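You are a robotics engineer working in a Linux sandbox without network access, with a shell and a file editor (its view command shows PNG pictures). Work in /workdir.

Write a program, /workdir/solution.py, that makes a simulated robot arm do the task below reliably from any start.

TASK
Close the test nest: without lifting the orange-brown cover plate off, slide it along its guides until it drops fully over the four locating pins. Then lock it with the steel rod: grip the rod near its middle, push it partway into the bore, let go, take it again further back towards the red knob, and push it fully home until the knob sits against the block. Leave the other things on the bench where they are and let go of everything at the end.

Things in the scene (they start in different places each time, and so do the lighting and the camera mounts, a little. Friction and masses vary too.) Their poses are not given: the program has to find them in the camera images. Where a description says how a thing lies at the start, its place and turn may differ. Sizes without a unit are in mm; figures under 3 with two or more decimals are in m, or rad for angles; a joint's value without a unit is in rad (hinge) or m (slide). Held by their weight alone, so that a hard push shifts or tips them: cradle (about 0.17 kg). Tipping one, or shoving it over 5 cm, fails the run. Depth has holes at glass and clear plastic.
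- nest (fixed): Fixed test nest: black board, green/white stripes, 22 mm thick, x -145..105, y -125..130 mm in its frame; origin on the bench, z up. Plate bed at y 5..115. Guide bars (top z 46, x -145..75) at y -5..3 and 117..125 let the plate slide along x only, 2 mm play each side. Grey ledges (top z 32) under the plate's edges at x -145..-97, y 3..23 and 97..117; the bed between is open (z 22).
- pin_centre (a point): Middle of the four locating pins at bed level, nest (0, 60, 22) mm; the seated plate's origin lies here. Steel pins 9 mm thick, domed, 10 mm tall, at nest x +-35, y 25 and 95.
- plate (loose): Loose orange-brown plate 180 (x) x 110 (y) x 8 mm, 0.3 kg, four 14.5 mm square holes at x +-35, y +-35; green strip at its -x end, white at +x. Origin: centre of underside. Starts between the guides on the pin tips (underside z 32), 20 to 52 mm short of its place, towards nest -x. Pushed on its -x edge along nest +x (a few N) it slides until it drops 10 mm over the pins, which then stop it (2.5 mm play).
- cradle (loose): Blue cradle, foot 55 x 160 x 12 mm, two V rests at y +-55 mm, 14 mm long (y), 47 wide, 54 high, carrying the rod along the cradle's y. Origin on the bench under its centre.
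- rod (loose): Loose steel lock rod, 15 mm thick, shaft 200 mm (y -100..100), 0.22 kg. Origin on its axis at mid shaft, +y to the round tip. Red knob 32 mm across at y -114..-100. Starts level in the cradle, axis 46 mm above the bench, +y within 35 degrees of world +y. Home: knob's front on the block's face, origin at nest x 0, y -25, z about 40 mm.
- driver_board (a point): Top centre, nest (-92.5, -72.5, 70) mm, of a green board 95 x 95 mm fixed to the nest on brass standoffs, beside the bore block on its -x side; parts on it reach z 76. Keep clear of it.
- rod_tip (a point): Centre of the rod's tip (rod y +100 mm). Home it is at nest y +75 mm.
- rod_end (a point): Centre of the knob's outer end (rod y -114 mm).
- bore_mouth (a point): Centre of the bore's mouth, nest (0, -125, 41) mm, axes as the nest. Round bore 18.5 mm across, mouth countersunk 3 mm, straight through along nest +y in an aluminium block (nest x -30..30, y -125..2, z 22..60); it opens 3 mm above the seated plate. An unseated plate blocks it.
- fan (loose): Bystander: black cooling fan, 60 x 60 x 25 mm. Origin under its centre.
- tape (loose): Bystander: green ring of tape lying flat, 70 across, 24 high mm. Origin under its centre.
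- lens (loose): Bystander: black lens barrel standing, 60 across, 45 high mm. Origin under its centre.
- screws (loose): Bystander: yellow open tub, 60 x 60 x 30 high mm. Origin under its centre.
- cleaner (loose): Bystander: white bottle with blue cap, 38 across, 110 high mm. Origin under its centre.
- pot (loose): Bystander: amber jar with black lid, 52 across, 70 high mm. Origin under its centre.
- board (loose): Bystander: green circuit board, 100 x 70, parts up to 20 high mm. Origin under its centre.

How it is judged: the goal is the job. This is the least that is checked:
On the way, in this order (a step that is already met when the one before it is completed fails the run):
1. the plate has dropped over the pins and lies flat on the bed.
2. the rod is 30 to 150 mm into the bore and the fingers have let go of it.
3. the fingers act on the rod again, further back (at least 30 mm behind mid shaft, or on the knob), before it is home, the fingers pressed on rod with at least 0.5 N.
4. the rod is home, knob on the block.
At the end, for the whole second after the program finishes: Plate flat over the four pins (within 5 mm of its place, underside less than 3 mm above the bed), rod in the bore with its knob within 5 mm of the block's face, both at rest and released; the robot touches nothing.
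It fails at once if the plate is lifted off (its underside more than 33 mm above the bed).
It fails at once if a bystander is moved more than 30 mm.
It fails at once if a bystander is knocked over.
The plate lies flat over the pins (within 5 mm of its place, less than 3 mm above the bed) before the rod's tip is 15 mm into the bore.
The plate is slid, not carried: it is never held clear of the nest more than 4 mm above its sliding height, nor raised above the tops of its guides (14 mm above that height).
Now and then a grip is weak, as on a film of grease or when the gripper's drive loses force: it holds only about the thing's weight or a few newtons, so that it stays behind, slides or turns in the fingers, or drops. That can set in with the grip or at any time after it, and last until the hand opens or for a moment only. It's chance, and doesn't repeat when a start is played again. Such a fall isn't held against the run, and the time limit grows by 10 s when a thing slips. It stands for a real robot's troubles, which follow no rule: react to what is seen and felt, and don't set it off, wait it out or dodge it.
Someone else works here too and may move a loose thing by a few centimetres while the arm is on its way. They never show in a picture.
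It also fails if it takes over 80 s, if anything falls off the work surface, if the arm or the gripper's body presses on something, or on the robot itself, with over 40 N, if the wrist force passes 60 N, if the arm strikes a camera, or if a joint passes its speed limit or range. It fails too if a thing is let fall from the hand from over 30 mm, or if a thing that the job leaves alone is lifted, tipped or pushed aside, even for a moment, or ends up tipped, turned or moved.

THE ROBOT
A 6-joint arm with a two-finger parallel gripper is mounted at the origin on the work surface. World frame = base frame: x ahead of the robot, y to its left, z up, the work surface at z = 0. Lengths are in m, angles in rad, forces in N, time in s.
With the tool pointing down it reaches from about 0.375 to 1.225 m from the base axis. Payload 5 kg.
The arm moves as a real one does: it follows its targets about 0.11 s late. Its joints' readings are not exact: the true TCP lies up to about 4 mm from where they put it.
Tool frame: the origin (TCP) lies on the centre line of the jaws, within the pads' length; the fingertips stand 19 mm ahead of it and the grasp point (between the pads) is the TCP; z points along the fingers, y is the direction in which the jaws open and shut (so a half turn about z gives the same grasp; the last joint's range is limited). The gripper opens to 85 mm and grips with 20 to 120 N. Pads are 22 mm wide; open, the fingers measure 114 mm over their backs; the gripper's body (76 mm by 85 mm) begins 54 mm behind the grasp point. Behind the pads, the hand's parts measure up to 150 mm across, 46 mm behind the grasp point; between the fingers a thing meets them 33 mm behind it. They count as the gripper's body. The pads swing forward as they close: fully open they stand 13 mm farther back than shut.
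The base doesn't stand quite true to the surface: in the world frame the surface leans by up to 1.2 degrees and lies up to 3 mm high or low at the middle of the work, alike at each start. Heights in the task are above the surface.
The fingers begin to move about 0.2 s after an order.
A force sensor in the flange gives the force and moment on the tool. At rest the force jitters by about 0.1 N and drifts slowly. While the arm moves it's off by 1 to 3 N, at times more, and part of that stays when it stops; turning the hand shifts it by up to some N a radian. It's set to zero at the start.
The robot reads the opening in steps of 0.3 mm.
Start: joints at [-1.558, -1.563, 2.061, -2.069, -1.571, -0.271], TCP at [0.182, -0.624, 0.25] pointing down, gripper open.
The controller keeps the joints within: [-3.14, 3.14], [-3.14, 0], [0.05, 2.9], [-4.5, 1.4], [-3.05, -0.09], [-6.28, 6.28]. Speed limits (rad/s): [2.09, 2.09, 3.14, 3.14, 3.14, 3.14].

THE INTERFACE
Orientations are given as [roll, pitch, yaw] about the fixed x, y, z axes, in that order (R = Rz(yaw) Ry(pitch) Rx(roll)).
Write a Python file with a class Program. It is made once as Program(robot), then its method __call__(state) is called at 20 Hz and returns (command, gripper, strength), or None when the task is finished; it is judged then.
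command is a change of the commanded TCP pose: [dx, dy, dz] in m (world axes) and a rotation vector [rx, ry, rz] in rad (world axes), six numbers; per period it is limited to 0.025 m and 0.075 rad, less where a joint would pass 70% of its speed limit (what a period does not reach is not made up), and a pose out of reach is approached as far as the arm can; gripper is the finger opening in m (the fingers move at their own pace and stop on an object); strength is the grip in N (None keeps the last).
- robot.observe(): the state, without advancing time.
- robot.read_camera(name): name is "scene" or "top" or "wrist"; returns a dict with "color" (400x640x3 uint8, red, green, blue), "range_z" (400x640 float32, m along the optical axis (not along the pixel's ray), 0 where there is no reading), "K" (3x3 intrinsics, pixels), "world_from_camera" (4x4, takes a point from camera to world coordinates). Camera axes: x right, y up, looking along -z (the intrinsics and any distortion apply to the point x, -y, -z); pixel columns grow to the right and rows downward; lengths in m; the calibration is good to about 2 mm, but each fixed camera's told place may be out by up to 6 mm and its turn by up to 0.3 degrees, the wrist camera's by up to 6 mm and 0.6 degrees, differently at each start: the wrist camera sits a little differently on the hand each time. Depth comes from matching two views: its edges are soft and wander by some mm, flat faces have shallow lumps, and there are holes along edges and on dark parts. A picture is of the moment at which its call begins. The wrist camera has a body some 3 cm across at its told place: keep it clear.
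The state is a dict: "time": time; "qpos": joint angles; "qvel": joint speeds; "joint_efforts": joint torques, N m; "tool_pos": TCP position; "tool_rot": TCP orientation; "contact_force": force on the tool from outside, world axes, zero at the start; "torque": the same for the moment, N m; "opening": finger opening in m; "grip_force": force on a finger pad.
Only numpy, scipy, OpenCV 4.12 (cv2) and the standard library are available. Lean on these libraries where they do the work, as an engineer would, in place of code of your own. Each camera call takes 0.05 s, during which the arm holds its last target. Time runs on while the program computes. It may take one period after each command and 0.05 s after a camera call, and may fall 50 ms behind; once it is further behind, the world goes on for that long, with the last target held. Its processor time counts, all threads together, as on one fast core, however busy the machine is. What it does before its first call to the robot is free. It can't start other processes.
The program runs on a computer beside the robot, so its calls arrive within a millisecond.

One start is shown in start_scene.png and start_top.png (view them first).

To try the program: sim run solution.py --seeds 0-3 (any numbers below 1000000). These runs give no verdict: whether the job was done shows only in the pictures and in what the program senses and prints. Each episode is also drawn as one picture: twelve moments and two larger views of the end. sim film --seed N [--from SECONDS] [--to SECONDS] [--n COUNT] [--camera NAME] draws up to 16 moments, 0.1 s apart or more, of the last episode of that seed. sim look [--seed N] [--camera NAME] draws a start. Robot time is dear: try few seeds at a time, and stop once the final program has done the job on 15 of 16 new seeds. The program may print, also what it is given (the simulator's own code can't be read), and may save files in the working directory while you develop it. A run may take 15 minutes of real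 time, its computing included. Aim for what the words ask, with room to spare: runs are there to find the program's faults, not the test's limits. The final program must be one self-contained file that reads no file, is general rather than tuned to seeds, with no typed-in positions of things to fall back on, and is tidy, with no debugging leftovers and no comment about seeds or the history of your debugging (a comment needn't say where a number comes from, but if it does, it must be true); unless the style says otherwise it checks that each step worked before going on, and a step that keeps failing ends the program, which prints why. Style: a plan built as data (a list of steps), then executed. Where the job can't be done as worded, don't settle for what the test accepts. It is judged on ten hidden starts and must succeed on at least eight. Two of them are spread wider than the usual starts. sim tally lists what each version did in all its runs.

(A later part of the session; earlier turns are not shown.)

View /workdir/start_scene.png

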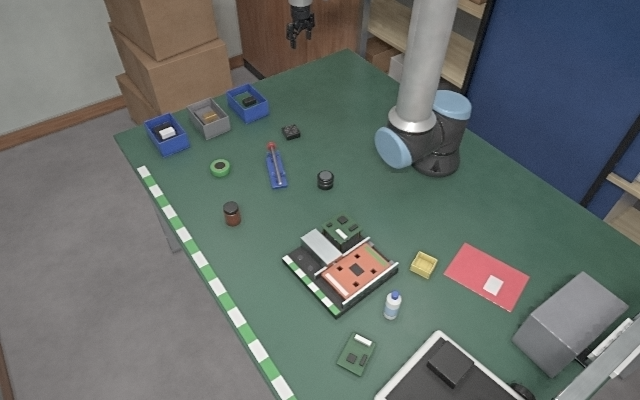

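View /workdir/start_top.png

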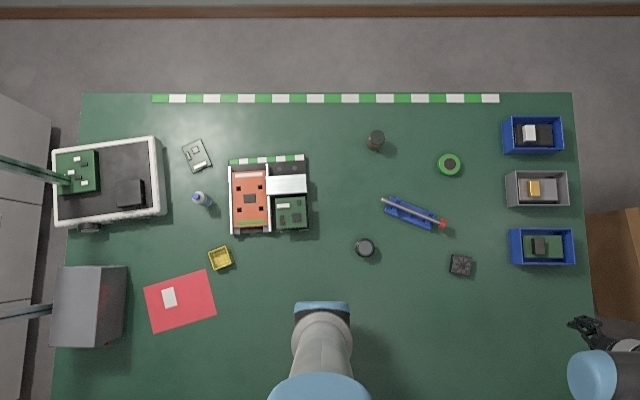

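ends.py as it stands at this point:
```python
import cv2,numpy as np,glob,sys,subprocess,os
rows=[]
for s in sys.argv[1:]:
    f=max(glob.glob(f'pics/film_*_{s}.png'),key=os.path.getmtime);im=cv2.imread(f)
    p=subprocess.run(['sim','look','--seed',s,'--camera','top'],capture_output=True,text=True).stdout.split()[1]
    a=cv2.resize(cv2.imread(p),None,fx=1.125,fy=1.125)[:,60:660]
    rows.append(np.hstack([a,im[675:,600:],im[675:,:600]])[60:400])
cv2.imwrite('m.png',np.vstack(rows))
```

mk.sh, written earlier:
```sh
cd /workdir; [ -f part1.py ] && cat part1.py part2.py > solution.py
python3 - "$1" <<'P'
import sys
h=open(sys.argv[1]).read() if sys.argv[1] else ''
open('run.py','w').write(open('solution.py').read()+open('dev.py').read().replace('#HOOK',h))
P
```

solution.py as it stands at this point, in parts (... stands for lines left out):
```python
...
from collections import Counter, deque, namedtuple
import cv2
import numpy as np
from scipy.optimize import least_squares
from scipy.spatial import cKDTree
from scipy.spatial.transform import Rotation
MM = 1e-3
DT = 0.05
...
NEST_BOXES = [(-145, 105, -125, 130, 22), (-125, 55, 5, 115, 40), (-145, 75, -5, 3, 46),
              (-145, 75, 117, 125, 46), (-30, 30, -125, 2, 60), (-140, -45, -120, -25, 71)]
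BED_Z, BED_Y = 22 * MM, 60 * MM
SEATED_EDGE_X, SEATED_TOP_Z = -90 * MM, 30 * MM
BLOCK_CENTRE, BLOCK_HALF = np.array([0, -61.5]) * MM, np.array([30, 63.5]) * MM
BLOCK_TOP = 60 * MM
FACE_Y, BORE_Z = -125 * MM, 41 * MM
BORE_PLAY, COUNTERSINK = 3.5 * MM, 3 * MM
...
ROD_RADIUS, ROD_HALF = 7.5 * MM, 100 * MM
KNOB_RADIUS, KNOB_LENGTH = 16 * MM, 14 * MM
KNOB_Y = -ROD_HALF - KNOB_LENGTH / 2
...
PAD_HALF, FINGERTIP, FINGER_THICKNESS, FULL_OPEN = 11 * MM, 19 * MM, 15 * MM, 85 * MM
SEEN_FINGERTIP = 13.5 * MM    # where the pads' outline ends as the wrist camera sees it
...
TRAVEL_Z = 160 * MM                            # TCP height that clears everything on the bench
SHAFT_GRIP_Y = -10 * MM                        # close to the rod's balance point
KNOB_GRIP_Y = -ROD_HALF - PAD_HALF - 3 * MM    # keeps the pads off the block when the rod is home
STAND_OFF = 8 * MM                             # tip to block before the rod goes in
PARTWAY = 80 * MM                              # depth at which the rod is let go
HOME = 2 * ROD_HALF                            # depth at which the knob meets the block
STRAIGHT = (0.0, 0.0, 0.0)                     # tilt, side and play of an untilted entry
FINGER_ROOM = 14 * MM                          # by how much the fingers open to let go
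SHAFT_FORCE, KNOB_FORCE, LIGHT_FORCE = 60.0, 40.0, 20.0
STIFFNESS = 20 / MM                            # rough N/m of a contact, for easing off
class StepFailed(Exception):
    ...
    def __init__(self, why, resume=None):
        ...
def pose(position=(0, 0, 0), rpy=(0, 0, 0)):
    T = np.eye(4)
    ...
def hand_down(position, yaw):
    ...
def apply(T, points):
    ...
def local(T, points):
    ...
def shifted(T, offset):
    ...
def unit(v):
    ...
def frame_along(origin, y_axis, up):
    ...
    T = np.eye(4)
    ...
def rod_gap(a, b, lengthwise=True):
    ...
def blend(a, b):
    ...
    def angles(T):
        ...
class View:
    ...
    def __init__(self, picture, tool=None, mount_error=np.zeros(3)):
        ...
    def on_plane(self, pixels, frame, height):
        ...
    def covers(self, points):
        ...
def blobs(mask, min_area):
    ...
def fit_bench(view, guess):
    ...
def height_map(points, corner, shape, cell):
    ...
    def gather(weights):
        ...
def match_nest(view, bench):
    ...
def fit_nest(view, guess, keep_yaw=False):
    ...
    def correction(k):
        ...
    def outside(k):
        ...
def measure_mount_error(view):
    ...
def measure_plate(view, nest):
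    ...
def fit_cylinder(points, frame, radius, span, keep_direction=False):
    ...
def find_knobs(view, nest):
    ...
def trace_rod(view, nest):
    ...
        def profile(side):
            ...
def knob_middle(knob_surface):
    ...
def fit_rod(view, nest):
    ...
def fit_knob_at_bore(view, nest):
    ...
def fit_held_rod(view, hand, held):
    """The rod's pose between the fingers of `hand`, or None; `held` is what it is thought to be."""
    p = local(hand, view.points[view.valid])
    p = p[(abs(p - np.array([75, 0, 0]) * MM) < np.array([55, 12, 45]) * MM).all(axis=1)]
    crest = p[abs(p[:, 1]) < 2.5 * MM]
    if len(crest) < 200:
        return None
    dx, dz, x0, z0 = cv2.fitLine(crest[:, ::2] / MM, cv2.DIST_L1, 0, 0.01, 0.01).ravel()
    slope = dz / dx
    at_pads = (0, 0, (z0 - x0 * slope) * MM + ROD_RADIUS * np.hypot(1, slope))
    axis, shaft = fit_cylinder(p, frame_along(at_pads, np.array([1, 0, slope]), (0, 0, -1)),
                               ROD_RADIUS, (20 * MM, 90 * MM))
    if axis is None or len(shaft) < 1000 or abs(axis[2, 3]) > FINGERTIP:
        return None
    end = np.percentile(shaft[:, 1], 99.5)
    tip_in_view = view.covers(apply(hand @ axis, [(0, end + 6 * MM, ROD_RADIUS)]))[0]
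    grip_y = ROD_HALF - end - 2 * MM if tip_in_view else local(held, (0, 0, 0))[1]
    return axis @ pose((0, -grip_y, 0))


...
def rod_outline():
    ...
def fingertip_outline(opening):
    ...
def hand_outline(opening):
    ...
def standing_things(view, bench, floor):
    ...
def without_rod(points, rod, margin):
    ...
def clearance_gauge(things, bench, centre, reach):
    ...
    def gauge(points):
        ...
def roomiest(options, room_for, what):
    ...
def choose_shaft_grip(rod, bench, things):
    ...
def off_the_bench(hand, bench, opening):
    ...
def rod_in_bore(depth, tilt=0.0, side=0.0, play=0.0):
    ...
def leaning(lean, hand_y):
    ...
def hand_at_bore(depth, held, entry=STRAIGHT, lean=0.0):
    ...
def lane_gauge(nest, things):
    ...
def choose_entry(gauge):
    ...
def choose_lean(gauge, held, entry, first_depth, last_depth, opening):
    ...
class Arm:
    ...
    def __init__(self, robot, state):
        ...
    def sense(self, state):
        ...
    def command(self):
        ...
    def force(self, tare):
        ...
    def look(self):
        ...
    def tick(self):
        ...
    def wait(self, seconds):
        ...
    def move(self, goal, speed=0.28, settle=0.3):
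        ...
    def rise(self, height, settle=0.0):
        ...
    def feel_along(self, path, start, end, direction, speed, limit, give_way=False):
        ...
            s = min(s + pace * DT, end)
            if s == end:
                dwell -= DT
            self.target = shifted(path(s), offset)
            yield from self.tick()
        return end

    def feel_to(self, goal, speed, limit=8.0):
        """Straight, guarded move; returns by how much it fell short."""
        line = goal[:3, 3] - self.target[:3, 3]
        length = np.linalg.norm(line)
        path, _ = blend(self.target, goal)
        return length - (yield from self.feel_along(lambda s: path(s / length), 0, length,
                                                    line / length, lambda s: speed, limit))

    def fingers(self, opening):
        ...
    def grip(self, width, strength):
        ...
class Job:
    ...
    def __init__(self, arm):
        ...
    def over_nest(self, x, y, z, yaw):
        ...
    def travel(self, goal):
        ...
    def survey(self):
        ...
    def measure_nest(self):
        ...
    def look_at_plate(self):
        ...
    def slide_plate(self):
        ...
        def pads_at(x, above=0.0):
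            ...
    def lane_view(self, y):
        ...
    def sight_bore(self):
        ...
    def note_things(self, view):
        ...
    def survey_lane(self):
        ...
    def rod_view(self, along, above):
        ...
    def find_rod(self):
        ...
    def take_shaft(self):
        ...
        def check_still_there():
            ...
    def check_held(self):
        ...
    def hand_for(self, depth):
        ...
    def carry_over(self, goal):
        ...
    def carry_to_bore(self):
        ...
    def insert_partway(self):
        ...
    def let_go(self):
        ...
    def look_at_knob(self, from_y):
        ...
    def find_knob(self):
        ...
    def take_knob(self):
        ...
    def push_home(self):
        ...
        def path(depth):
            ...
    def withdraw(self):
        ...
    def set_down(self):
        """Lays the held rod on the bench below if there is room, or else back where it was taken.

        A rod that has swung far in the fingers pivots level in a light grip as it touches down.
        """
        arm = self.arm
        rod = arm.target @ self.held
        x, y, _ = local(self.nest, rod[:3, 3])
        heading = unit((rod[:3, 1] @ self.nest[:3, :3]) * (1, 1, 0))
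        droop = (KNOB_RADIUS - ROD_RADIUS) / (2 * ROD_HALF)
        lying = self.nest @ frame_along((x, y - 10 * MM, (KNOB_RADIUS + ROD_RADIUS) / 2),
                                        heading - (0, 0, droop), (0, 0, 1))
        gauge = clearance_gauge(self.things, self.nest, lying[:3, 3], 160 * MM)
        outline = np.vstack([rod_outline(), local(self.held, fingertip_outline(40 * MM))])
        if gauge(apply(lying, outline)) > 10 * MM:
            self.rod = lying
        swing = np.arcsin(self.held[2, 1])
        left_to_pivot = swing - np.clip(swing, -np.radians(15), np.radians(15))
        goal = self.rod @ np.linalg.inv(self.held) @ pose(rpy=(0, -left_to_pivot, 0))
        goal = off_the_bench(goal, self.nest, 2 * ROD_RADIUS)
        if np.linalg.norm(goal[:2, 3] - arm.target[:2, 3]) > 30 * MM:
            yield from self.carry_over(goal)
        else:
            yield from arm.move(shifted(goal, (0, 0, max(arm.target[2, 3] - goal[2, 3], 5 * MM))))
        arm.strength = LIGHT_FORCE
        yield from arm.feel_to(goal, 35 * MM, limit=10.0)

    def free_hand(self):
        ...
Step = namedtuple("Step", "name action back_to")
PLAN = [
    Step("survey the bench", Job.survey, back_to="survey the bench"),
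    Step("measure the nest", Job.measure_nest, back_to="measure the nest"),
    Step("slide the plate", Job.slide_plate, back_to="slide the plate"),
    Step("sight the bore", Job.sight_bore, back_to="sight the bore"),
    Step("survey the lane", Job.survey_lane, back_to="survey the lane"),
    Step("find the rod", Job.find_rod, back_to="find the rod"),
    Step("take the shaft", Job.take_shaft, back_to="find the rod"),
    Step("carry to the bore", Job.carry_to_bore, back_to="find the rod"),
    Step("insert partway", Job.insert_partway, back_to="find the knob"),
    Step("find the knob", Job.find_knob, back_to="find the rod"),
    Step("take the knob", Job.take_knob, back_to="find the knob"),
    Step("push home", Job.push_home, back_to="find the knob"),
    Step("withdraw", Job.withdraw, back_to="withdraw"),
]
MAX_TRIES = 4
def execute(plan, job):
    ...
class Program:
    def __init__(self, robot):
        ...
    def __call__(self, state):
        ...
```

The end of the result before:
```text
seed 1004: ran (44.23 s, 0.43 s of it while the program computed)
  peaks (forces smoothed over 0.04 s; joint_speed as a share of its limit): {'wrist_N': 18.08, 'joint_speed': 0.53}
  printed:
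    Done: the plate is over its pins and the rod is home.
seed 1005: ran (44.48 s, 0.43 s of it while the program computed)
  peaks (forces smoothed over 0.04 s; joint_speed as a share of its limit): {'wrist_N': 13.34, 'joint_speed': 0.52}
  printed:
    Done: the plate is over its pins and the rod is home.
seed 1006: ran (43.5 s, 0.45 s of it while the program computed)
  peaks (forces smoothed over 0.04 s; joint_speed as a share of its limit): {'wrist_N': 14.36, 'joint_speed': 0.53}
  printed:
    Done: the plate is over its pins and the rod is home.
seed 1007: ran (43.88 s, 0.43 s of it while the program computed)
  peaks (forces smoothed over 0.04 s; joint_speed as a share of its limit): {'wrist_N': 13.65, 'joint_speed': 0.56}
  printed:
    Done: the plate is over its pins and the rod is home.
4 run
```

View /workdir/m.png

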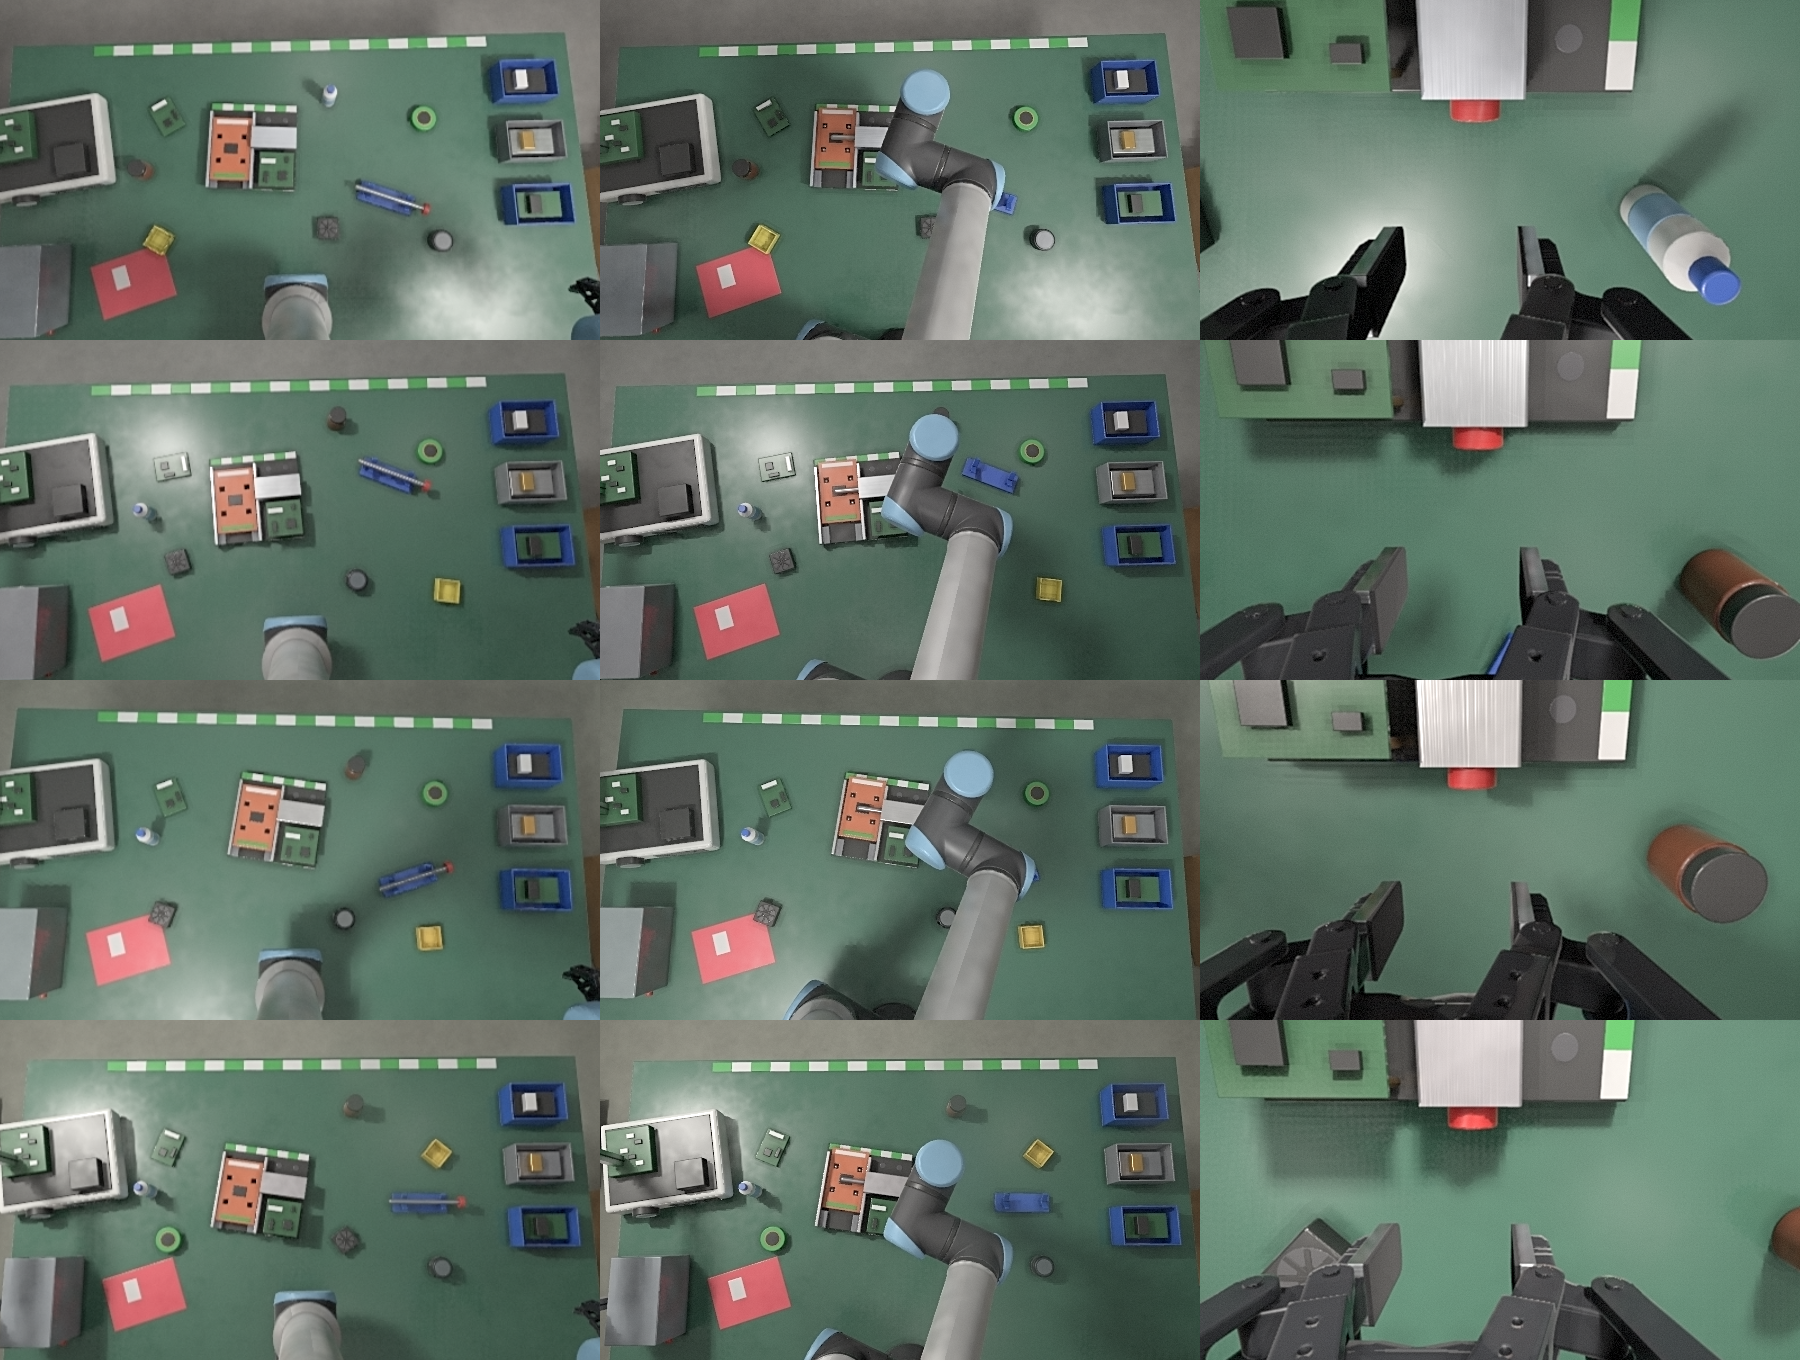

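```bash
cd /workdir; sim run solution.py --seeds 1008-1011 | grep -v drawn; python3 ends.py 1008 1009 1010 1011
```

View /workdir/m.png

```text
seed 1008: ran (47.21 s, 0.41 s of it while the program computed)
  peaks (forces smoothed over 0.04 s; joint_speed as a share of its limit): {'wrist_N': 12.44, 'joint_speed': 0.5}
  printed:
    Done: the plate is over its pins and the rod is home.
seed 1009: ran (44.7 s, 0.35 s of it while the program computed)
  peaks (forces smoothed over 0.04 s; joint_speed as a share of its limit): {'wrist_N': 4.64, 'joint_speed': 0.55}
  printed:
    Done: the plate is over its pins and the rod is home.
seed 1010: ran (43.6 s, 0.4 s of it while the program computed)
  peaks (forces smoothed over 0.04 s; joint_speed as a share of its limit): {'wrist_N': 13.34, 'joint_speed': 0.51}
  printed:
    Done: the plate is over its pins and the rod is home.
seed 1011: ran (52.95 s, 0.35 s of it while the program computed)
  peaks (forces smoothed over 0.04 s; joint_speed as a share of its limit): {'wrist_N': 34.11, 'joint_speed': 0.55}
  printed:
    'take the shaft' failed: the rod has swung out of sight in the fingers
    Done: the plate is over its pins and the rod is home.
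4 run
```

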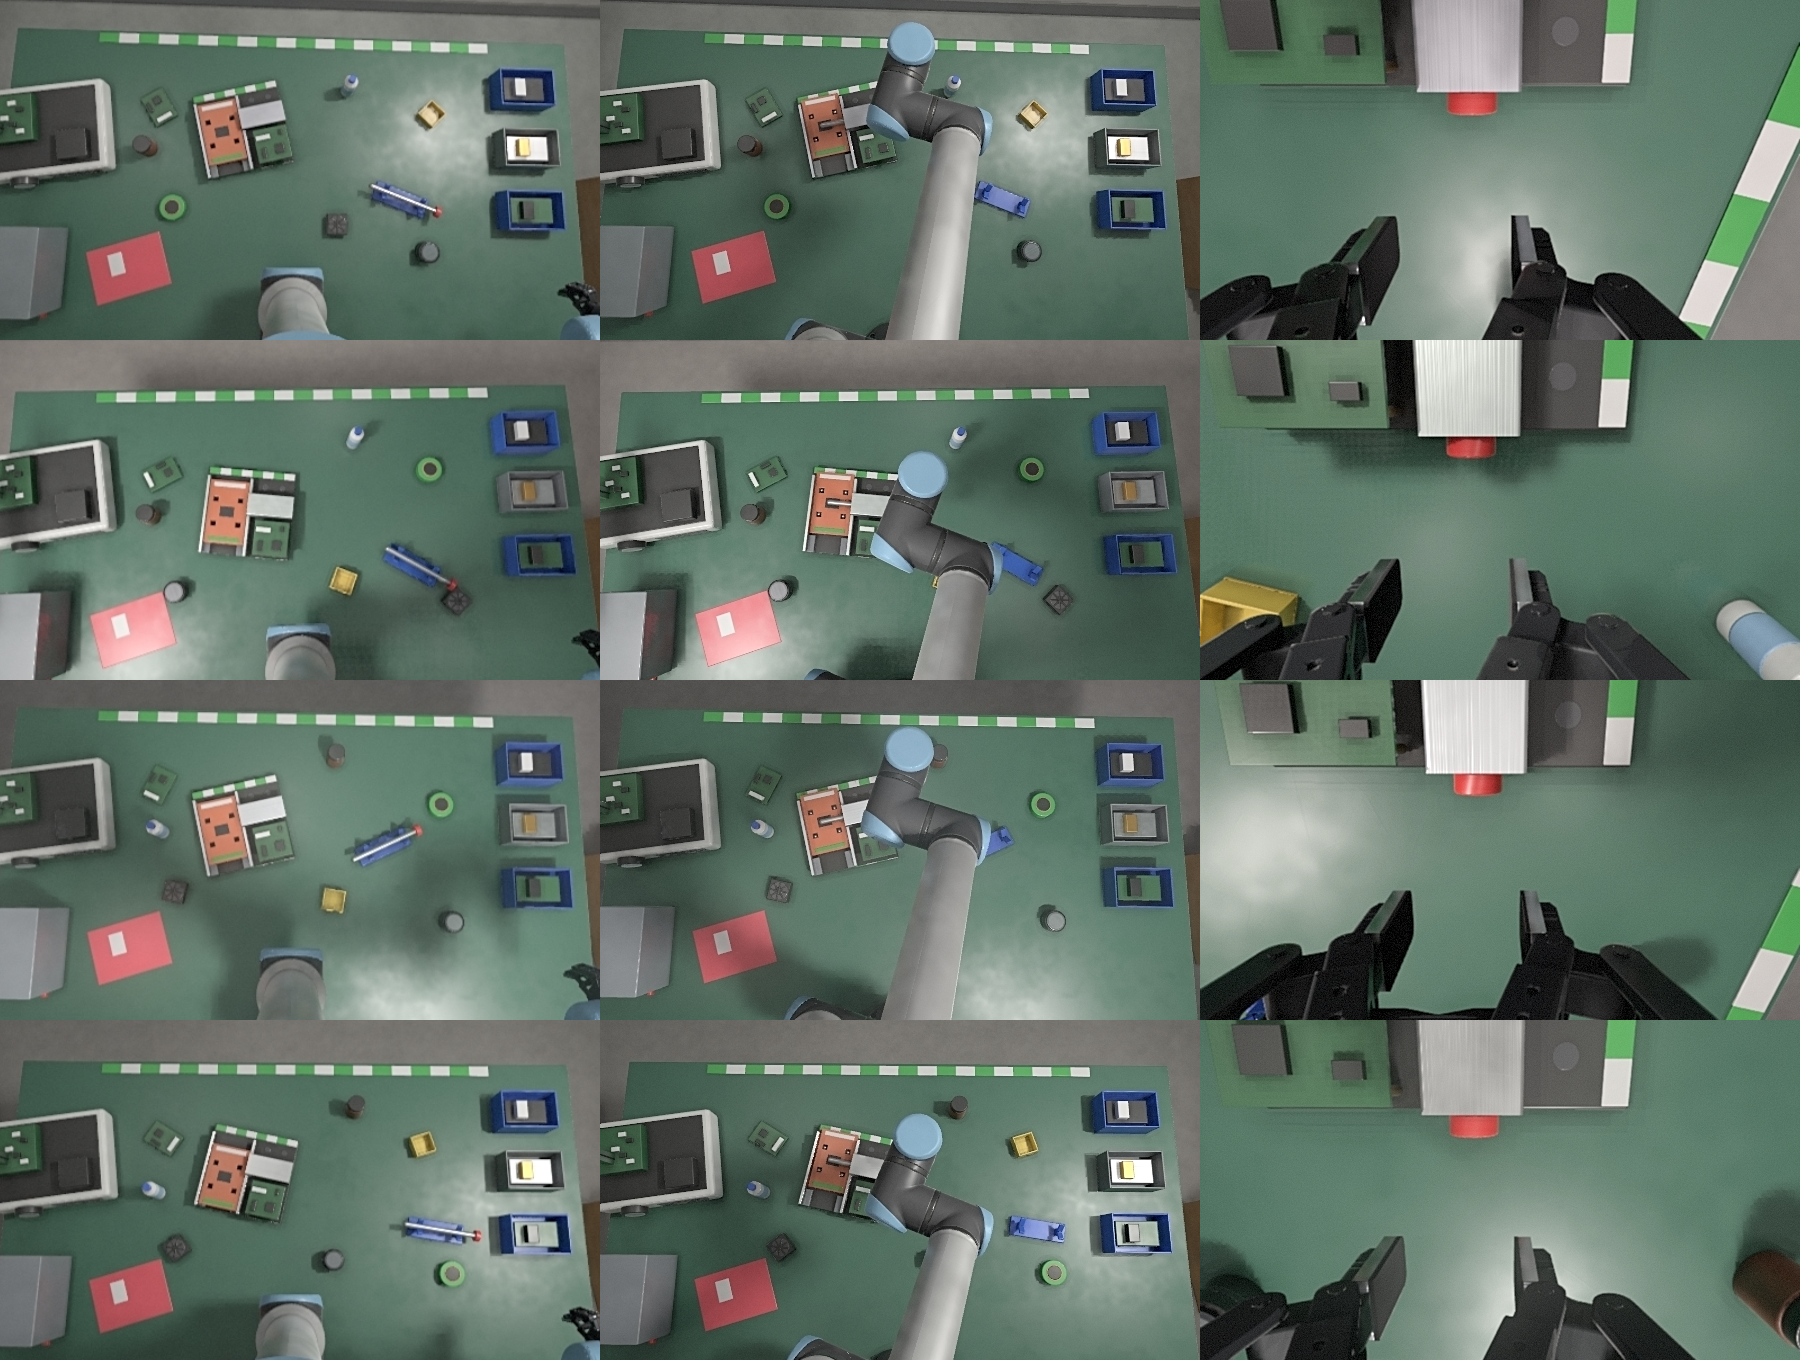

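```bash
cd /workdir; sim film --seed 1011 --from 20.6 --to 26.6 --n 16 --camera wrist
```

```text
picture: /workdir/pics/part_3_1011.png
```

View /workdir/pics/part_3_1011.png

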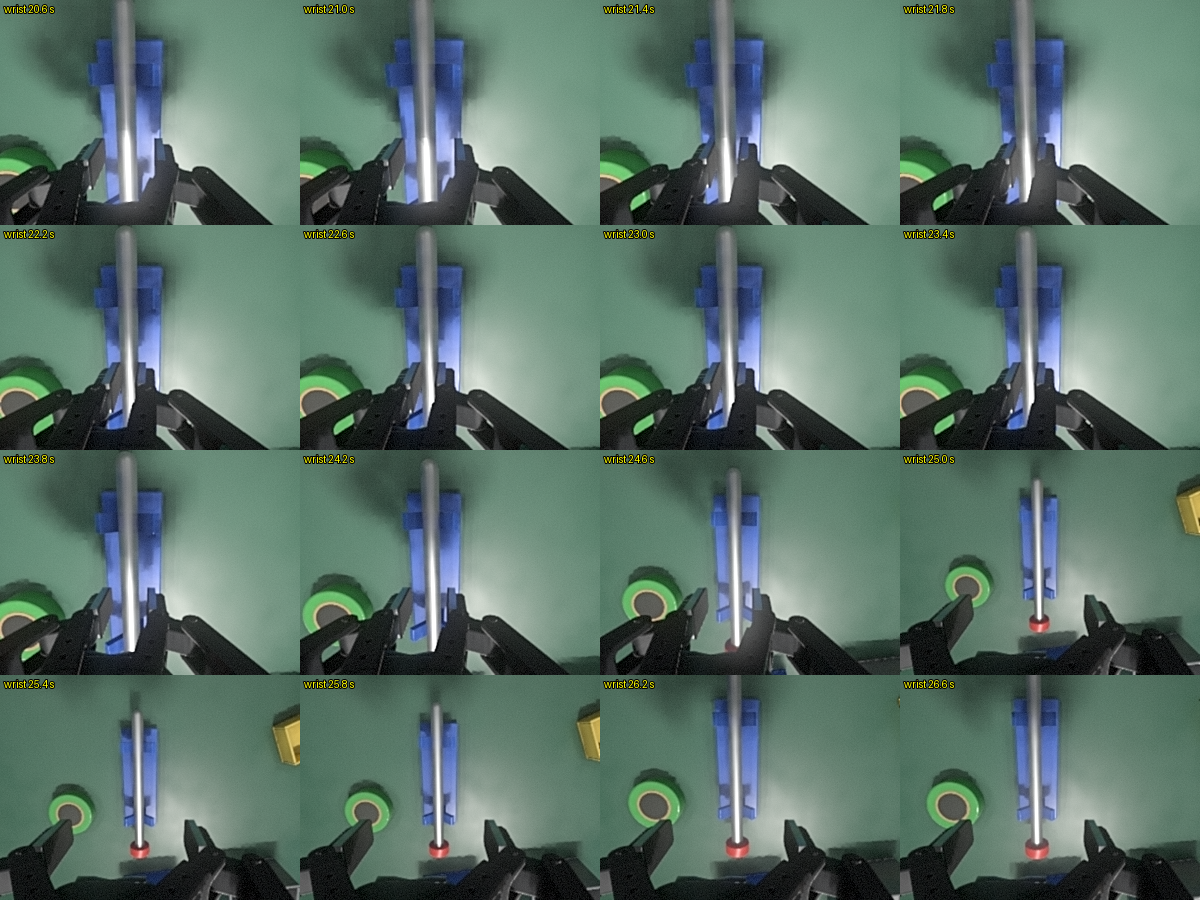

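```bash
cd /workdir; python3 - <<'E'
s=open('solution.py').read()
def rep(a,b,n=1):
    global s
    assert s.count(a)==n,(a,s.count(a));s=s.replace(a,b)
rep('abs(axis[2, 3]) > FINGERTIP:','abs(axis[2, 3]) > FINGERTIP + ROD_RADIUS:')
rep('''    def feel_to(self, goal, speed, limit=8.0):
        """Straight, guarded move; returns by how much it fell short."""''','''    def feel_to(self, goal, speed, limit=8.0, gently=0.0):
        """Straight, guarded move, slow over its last `gently`; returns how far short it fell."""''')
rep('''        return length - (yield from self.feel_along(lambda s: path(s / length), 0, length,
                                                    line / length, lambda s: speed, limit))''','''        reached = yield from self.feel_along(
            lambda s: path(s / length), 0, length, line / length,
            lambda s: speed if s <= length - gently else 12 * MM, limit)
        return length - reached''')
rep('arm.feel_to(goal, 35 * MM, limit=10.0)','arm.feel_to(goal, 35 * MM, limit=8.0, gently=FINGERTIP + 5 * MM)')
rep('''            yield from arm.move(shifted(goal, (0, 0, max(arm.target[2, 3] - goal[2, 3], 5 * MM))))
        arm.strength''','''            yield from arm.move(shifted(goal, (0, 0, max(arm.target[2, 3] - goal[2, 3], 1 * MM))))
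        arm.strength''')
open('solution.py','w').write(s)
E
cat > h_stay.py <<'E'
_g=Arm.grip;_n=[0]
def _grip(self,w,f):
    yield from _g(self,w,f)
    _n[0]+=1
    if _n[0]==1:
        self.opening=.017;yield from self.wait(.4);self.gripped_width=.013
Arm.grip=_grip
PLAN=PLAN[:2]+PLAN[4:7]
E
bash mk.sh h_stay.py; sim run run.py --seeds 1011
```

```text
seed 1011: ran (21.62 s, 0.47 s of it while the program computed)
  peaks (forces smoothed over 0.04 s; joint_speed as a share of its limit): {'wrist_N': 3.58, 'joint_speed': 0.54}
  printed:
    0.0 survey the bench
    0.0 measure the nest
         measure_mount_error [-1.7 -0.4  2.4]
         fit_nest [611.3 133.2  -1.2   0.2   0.3 -11.9]
    3.7 survey the lane
    5.8 find the rod
         fit_rod [ 432.7 -402.2   40.8    1.1    0.3   -9. ]
         fit_rod [ 432.7 -402.3   41.4    1.1    0.3   -8.9]
    8.3 take the shaft
         room 12.8 (first 12.8) the fingers beside the rod
         room 20.0 (first 20.0) the rod on its way into the bore
         choose_entry (array([0., 0.]), 0.0)
         room 20.0 (first 20.0) the hand before the bore
         choose_lean 0.0
         fit_held_rod [  7.3  -0.2   0.1 180.    0.   90.1]
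         feel 36.0/36.0 against 0.8 side 1.0 off [0. 0. 0.]
         fit_held_rod [ 10.   -0.2  -0.1 179.9  -0.   90. ]
         fit_held_rod [  10.     0.2   20.1 -180.     0.    90.1]
    'take the shaft' failed: the rod has turned or slid in the fingers
         feel 1.0/1.0 against 0.6 side 0.5 off [0. 0. 0.]
    14.4 find the rod
         fit_rod [ 433.2 -402.7   40.9    1.1    0.3   -9. ]
         fit_rod [ 433.3 -402.4   41.4    1.     0.3   -8.9]
    16.4 take the shaft
         room 12.8 (first 12.8) the fingers beside the rod
         room 20.0 (first 20.0) the rod on its way into the bore
         choose_entry (array([0., 0.]), 0.0)
         room 20.0 (first 20.0) the hand before the bore
         choose_lean 0.0
         fit_held_rod [   6.8   -0.3    0.1 -180.     0.    90. ]
         feel 36.0/36.0 against 1.1 side 0.9 off [0. 0. 0.]
         fit_held_rod [ 10.   -0.5  -0.  180.   -0.   90. ]
         fit_held_rod [  10.    -0.1    0.3 -179.9   -0.    90.1]
    Done: the plate is over its pins and the rod is home.
    /workdir/d/run_1799218835764.pkl
seed 1011 drawn, picture: /workdir/pics/film_27_1011.png
1 run
```

```bash
cd /workdir; python3 - <<'E'
s=open('solution.py').read()
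a='''    end = np.percentile(shaft[:, 1], 99.5)
    tip_in_view = view.covers(apply(hand @ axis, [(0, end + 6 * MM, ROD_RADIUS)]))[0]
    grip_y = ROD_HALF - end - 2 * MM if tip_in_view else local(held, (0, 0, 0))[1]
'''
b='''    tip = np.percentile(shaft[:, 1], 99.5) + 5 * MM    # the round end is not on the cylinder
    tip_in_view = view.covers(apply(hand @ axis, [(0, tip + 1 * MM, ROD_RADIUS)]))[0]
    grip_y = ROD_HALF - tip if tip_in_view else local(held, (0, 0, 0))[1]
'''
assert a in s;open('solution.py','w').write(s.replace(a,b))
E
md5sum solution.py; sim run solution.py --seeds 2000-2003 | grep -v drawn; python3 ends.py 2000 2001 2002 2003
```

View /workdir/m.png

```text
8d57a6e20d992d0d6b103b8e9c24085b  solution.py
seed 2000: ran (44.97 s, 0.42 s of it while the program computed)
  peaks (forces smoothed over 0.04 s; joint_speed as a share of its limit): {'wrist_N': 12.74, 'joint_speed': 0.52}
  printed:
    Done: the plate is over its pins and the rod is home.
seed 2001: ran (45.56 s, 0.36 s of it while the program computed)
  peaks (forces smoothed over 0.04 s; joint_speed as a share of its limit): {'wrist_N': 12.59, 'joint_speed': 0.51}
  printed:
    Done: the plate is over its pins and the rod is home.
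seed 2002: ran (45.46 s, 0.36 s of it while the program computed)
  peaks (forces smoothed over 0.04 s; joint_speed as a share of its limit): {'wrist_N': 12.99, 'joint_speed': 0.58}
  printed:
    Done: the plate is over its pins and the rod is home.
seed 2003: ran (43.88 s, 0.42 s of it while the program computed)
  peaks (forces smoothed over 0.04 s; joint_speed as a share of its limit): {'wrist_N': 12.26, 'joint_speed': 0.51}
  printed:
    Done: the plate is over its pins and the rod is home.
4 run
```

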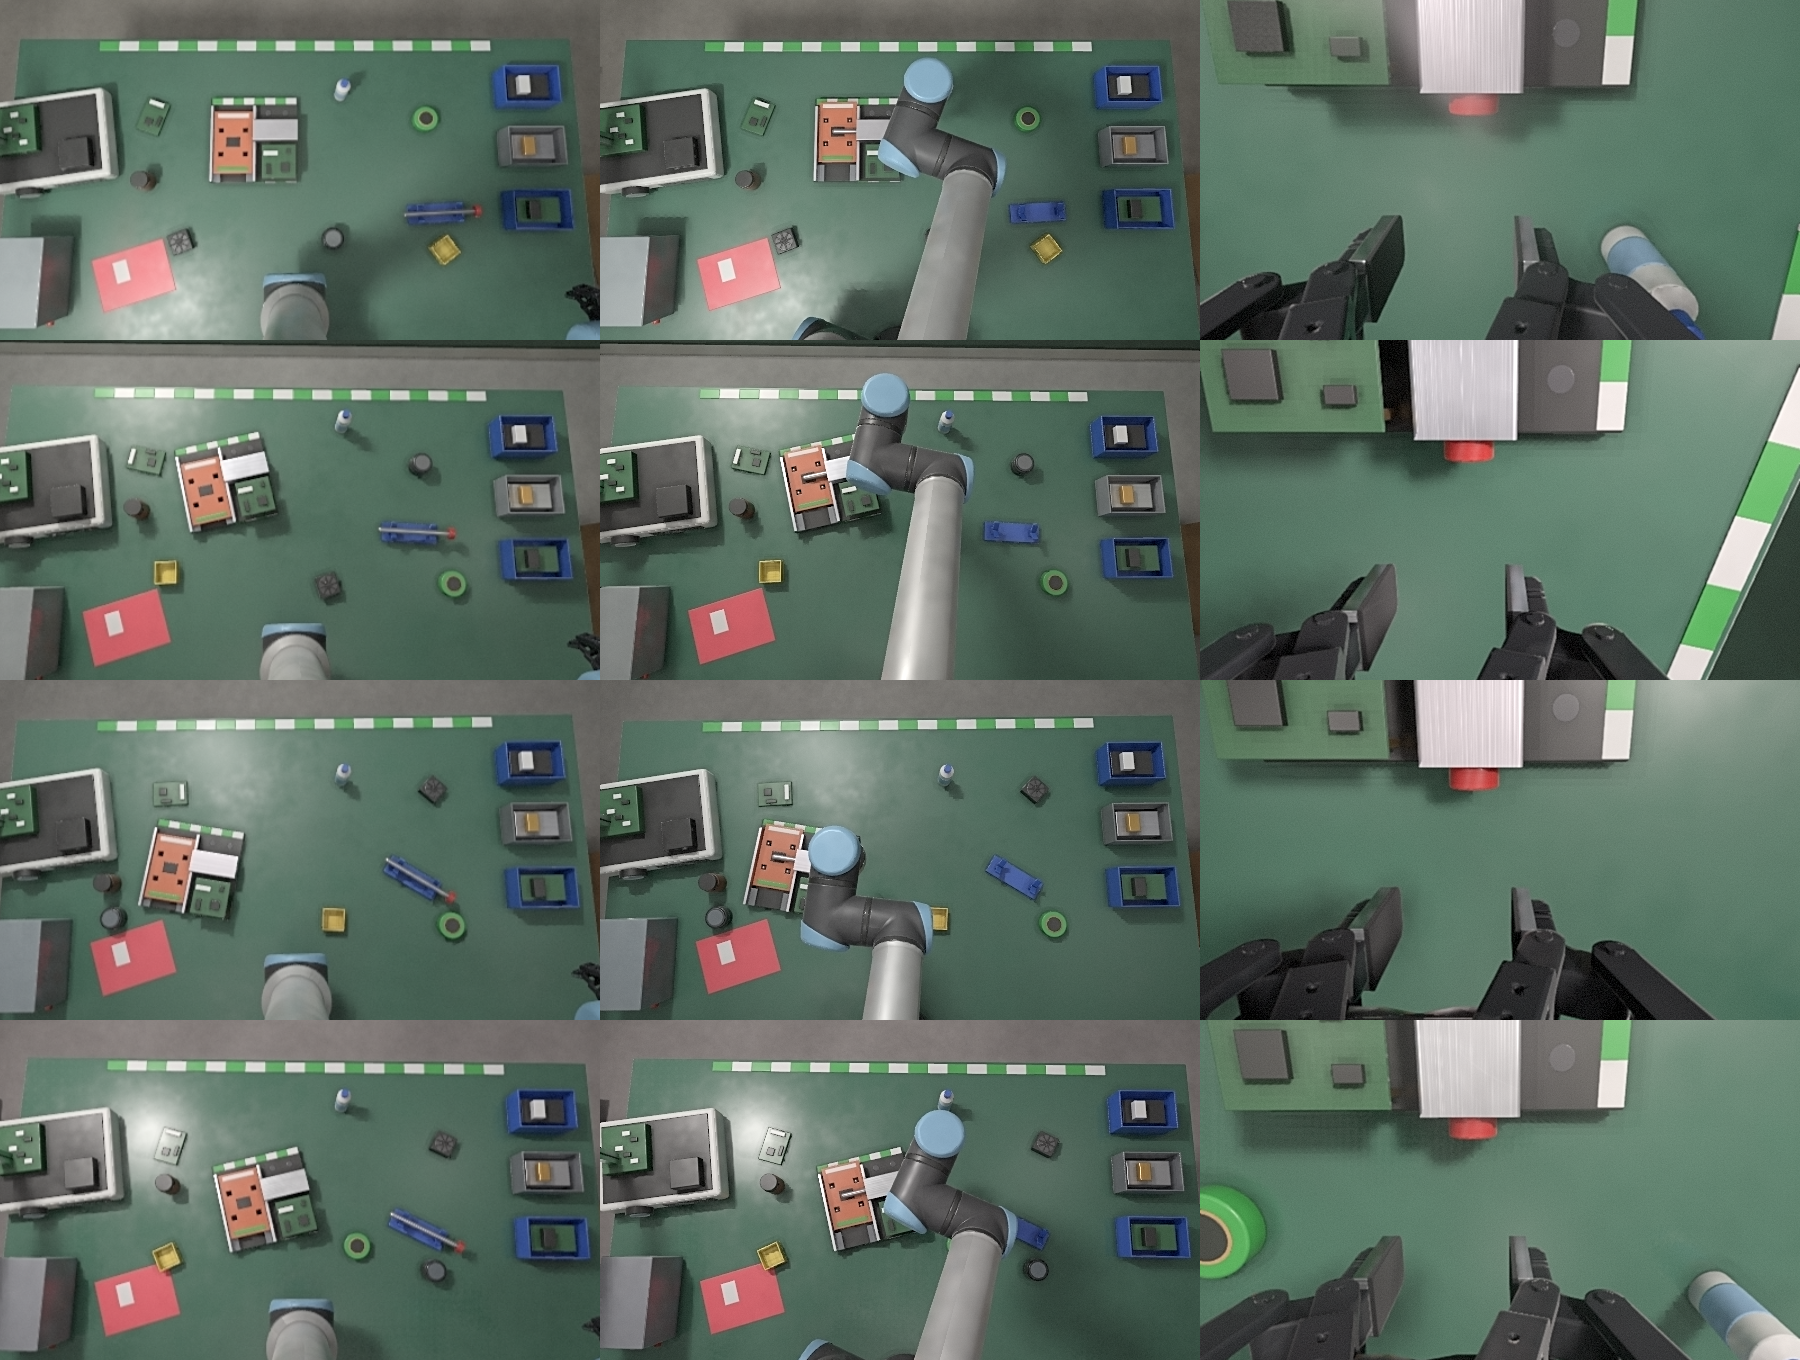

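```bash
cd /workdir; sim run solution.py --seeds 2004-2007 | grep -v drawn; python3 ends.py 2004 2005 2006 2007
```

View /workdir/m.png

```text
seed 2004: ran (44.91 s, 0.41 s of it while the program computed)
  peaks (forces smoothed over 0.04 s; joint_speed as a share of its limit): {'wrist_N': 13.07, 'joint_speed': 0.55}
  printed:
    Done: the plate is over its pins and the rod is home.
seed 2005: ran (44.8 s, 0.4 s of it while the program computed)
  peaks (forces smoothed over 0.04 s; joint_speed as a share of its limit): {'wrist_N': 3.36, 'joint_speed': 0.51}
  printed:
    'take the knob' failed: there is no room for the hand before the bore
    'take the knob' failed: there is no room for the hand before the bore
    'take the knob' failed: there is no room for the hand before the bore
    'take the knob' failed: there is no room for the hand before the bore
    Stopped: 'take the knob' failed 4 times.
seed 2006: ran (45.15 s, 0.4 s of it while the program computed)
  peaks (forces smoothed over 0.04 s; joint_speed as a share of its limit): {'wrist_N': 13.72, 'joint_speed': 0.53}
  printed:
    Done: the plate is over its pins and the rod is home.
seed 2007: ran (44.37 s, 0.42 s of it while the program computed)
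  peaks (forces smoothed over 0.04 s; joint_speed as a share of its limit): {'wrist_N': 13.31, 'joint_speed': 0.5}
  printed:
    Done: the plate is over its pins and the rod is home.
4 run
```

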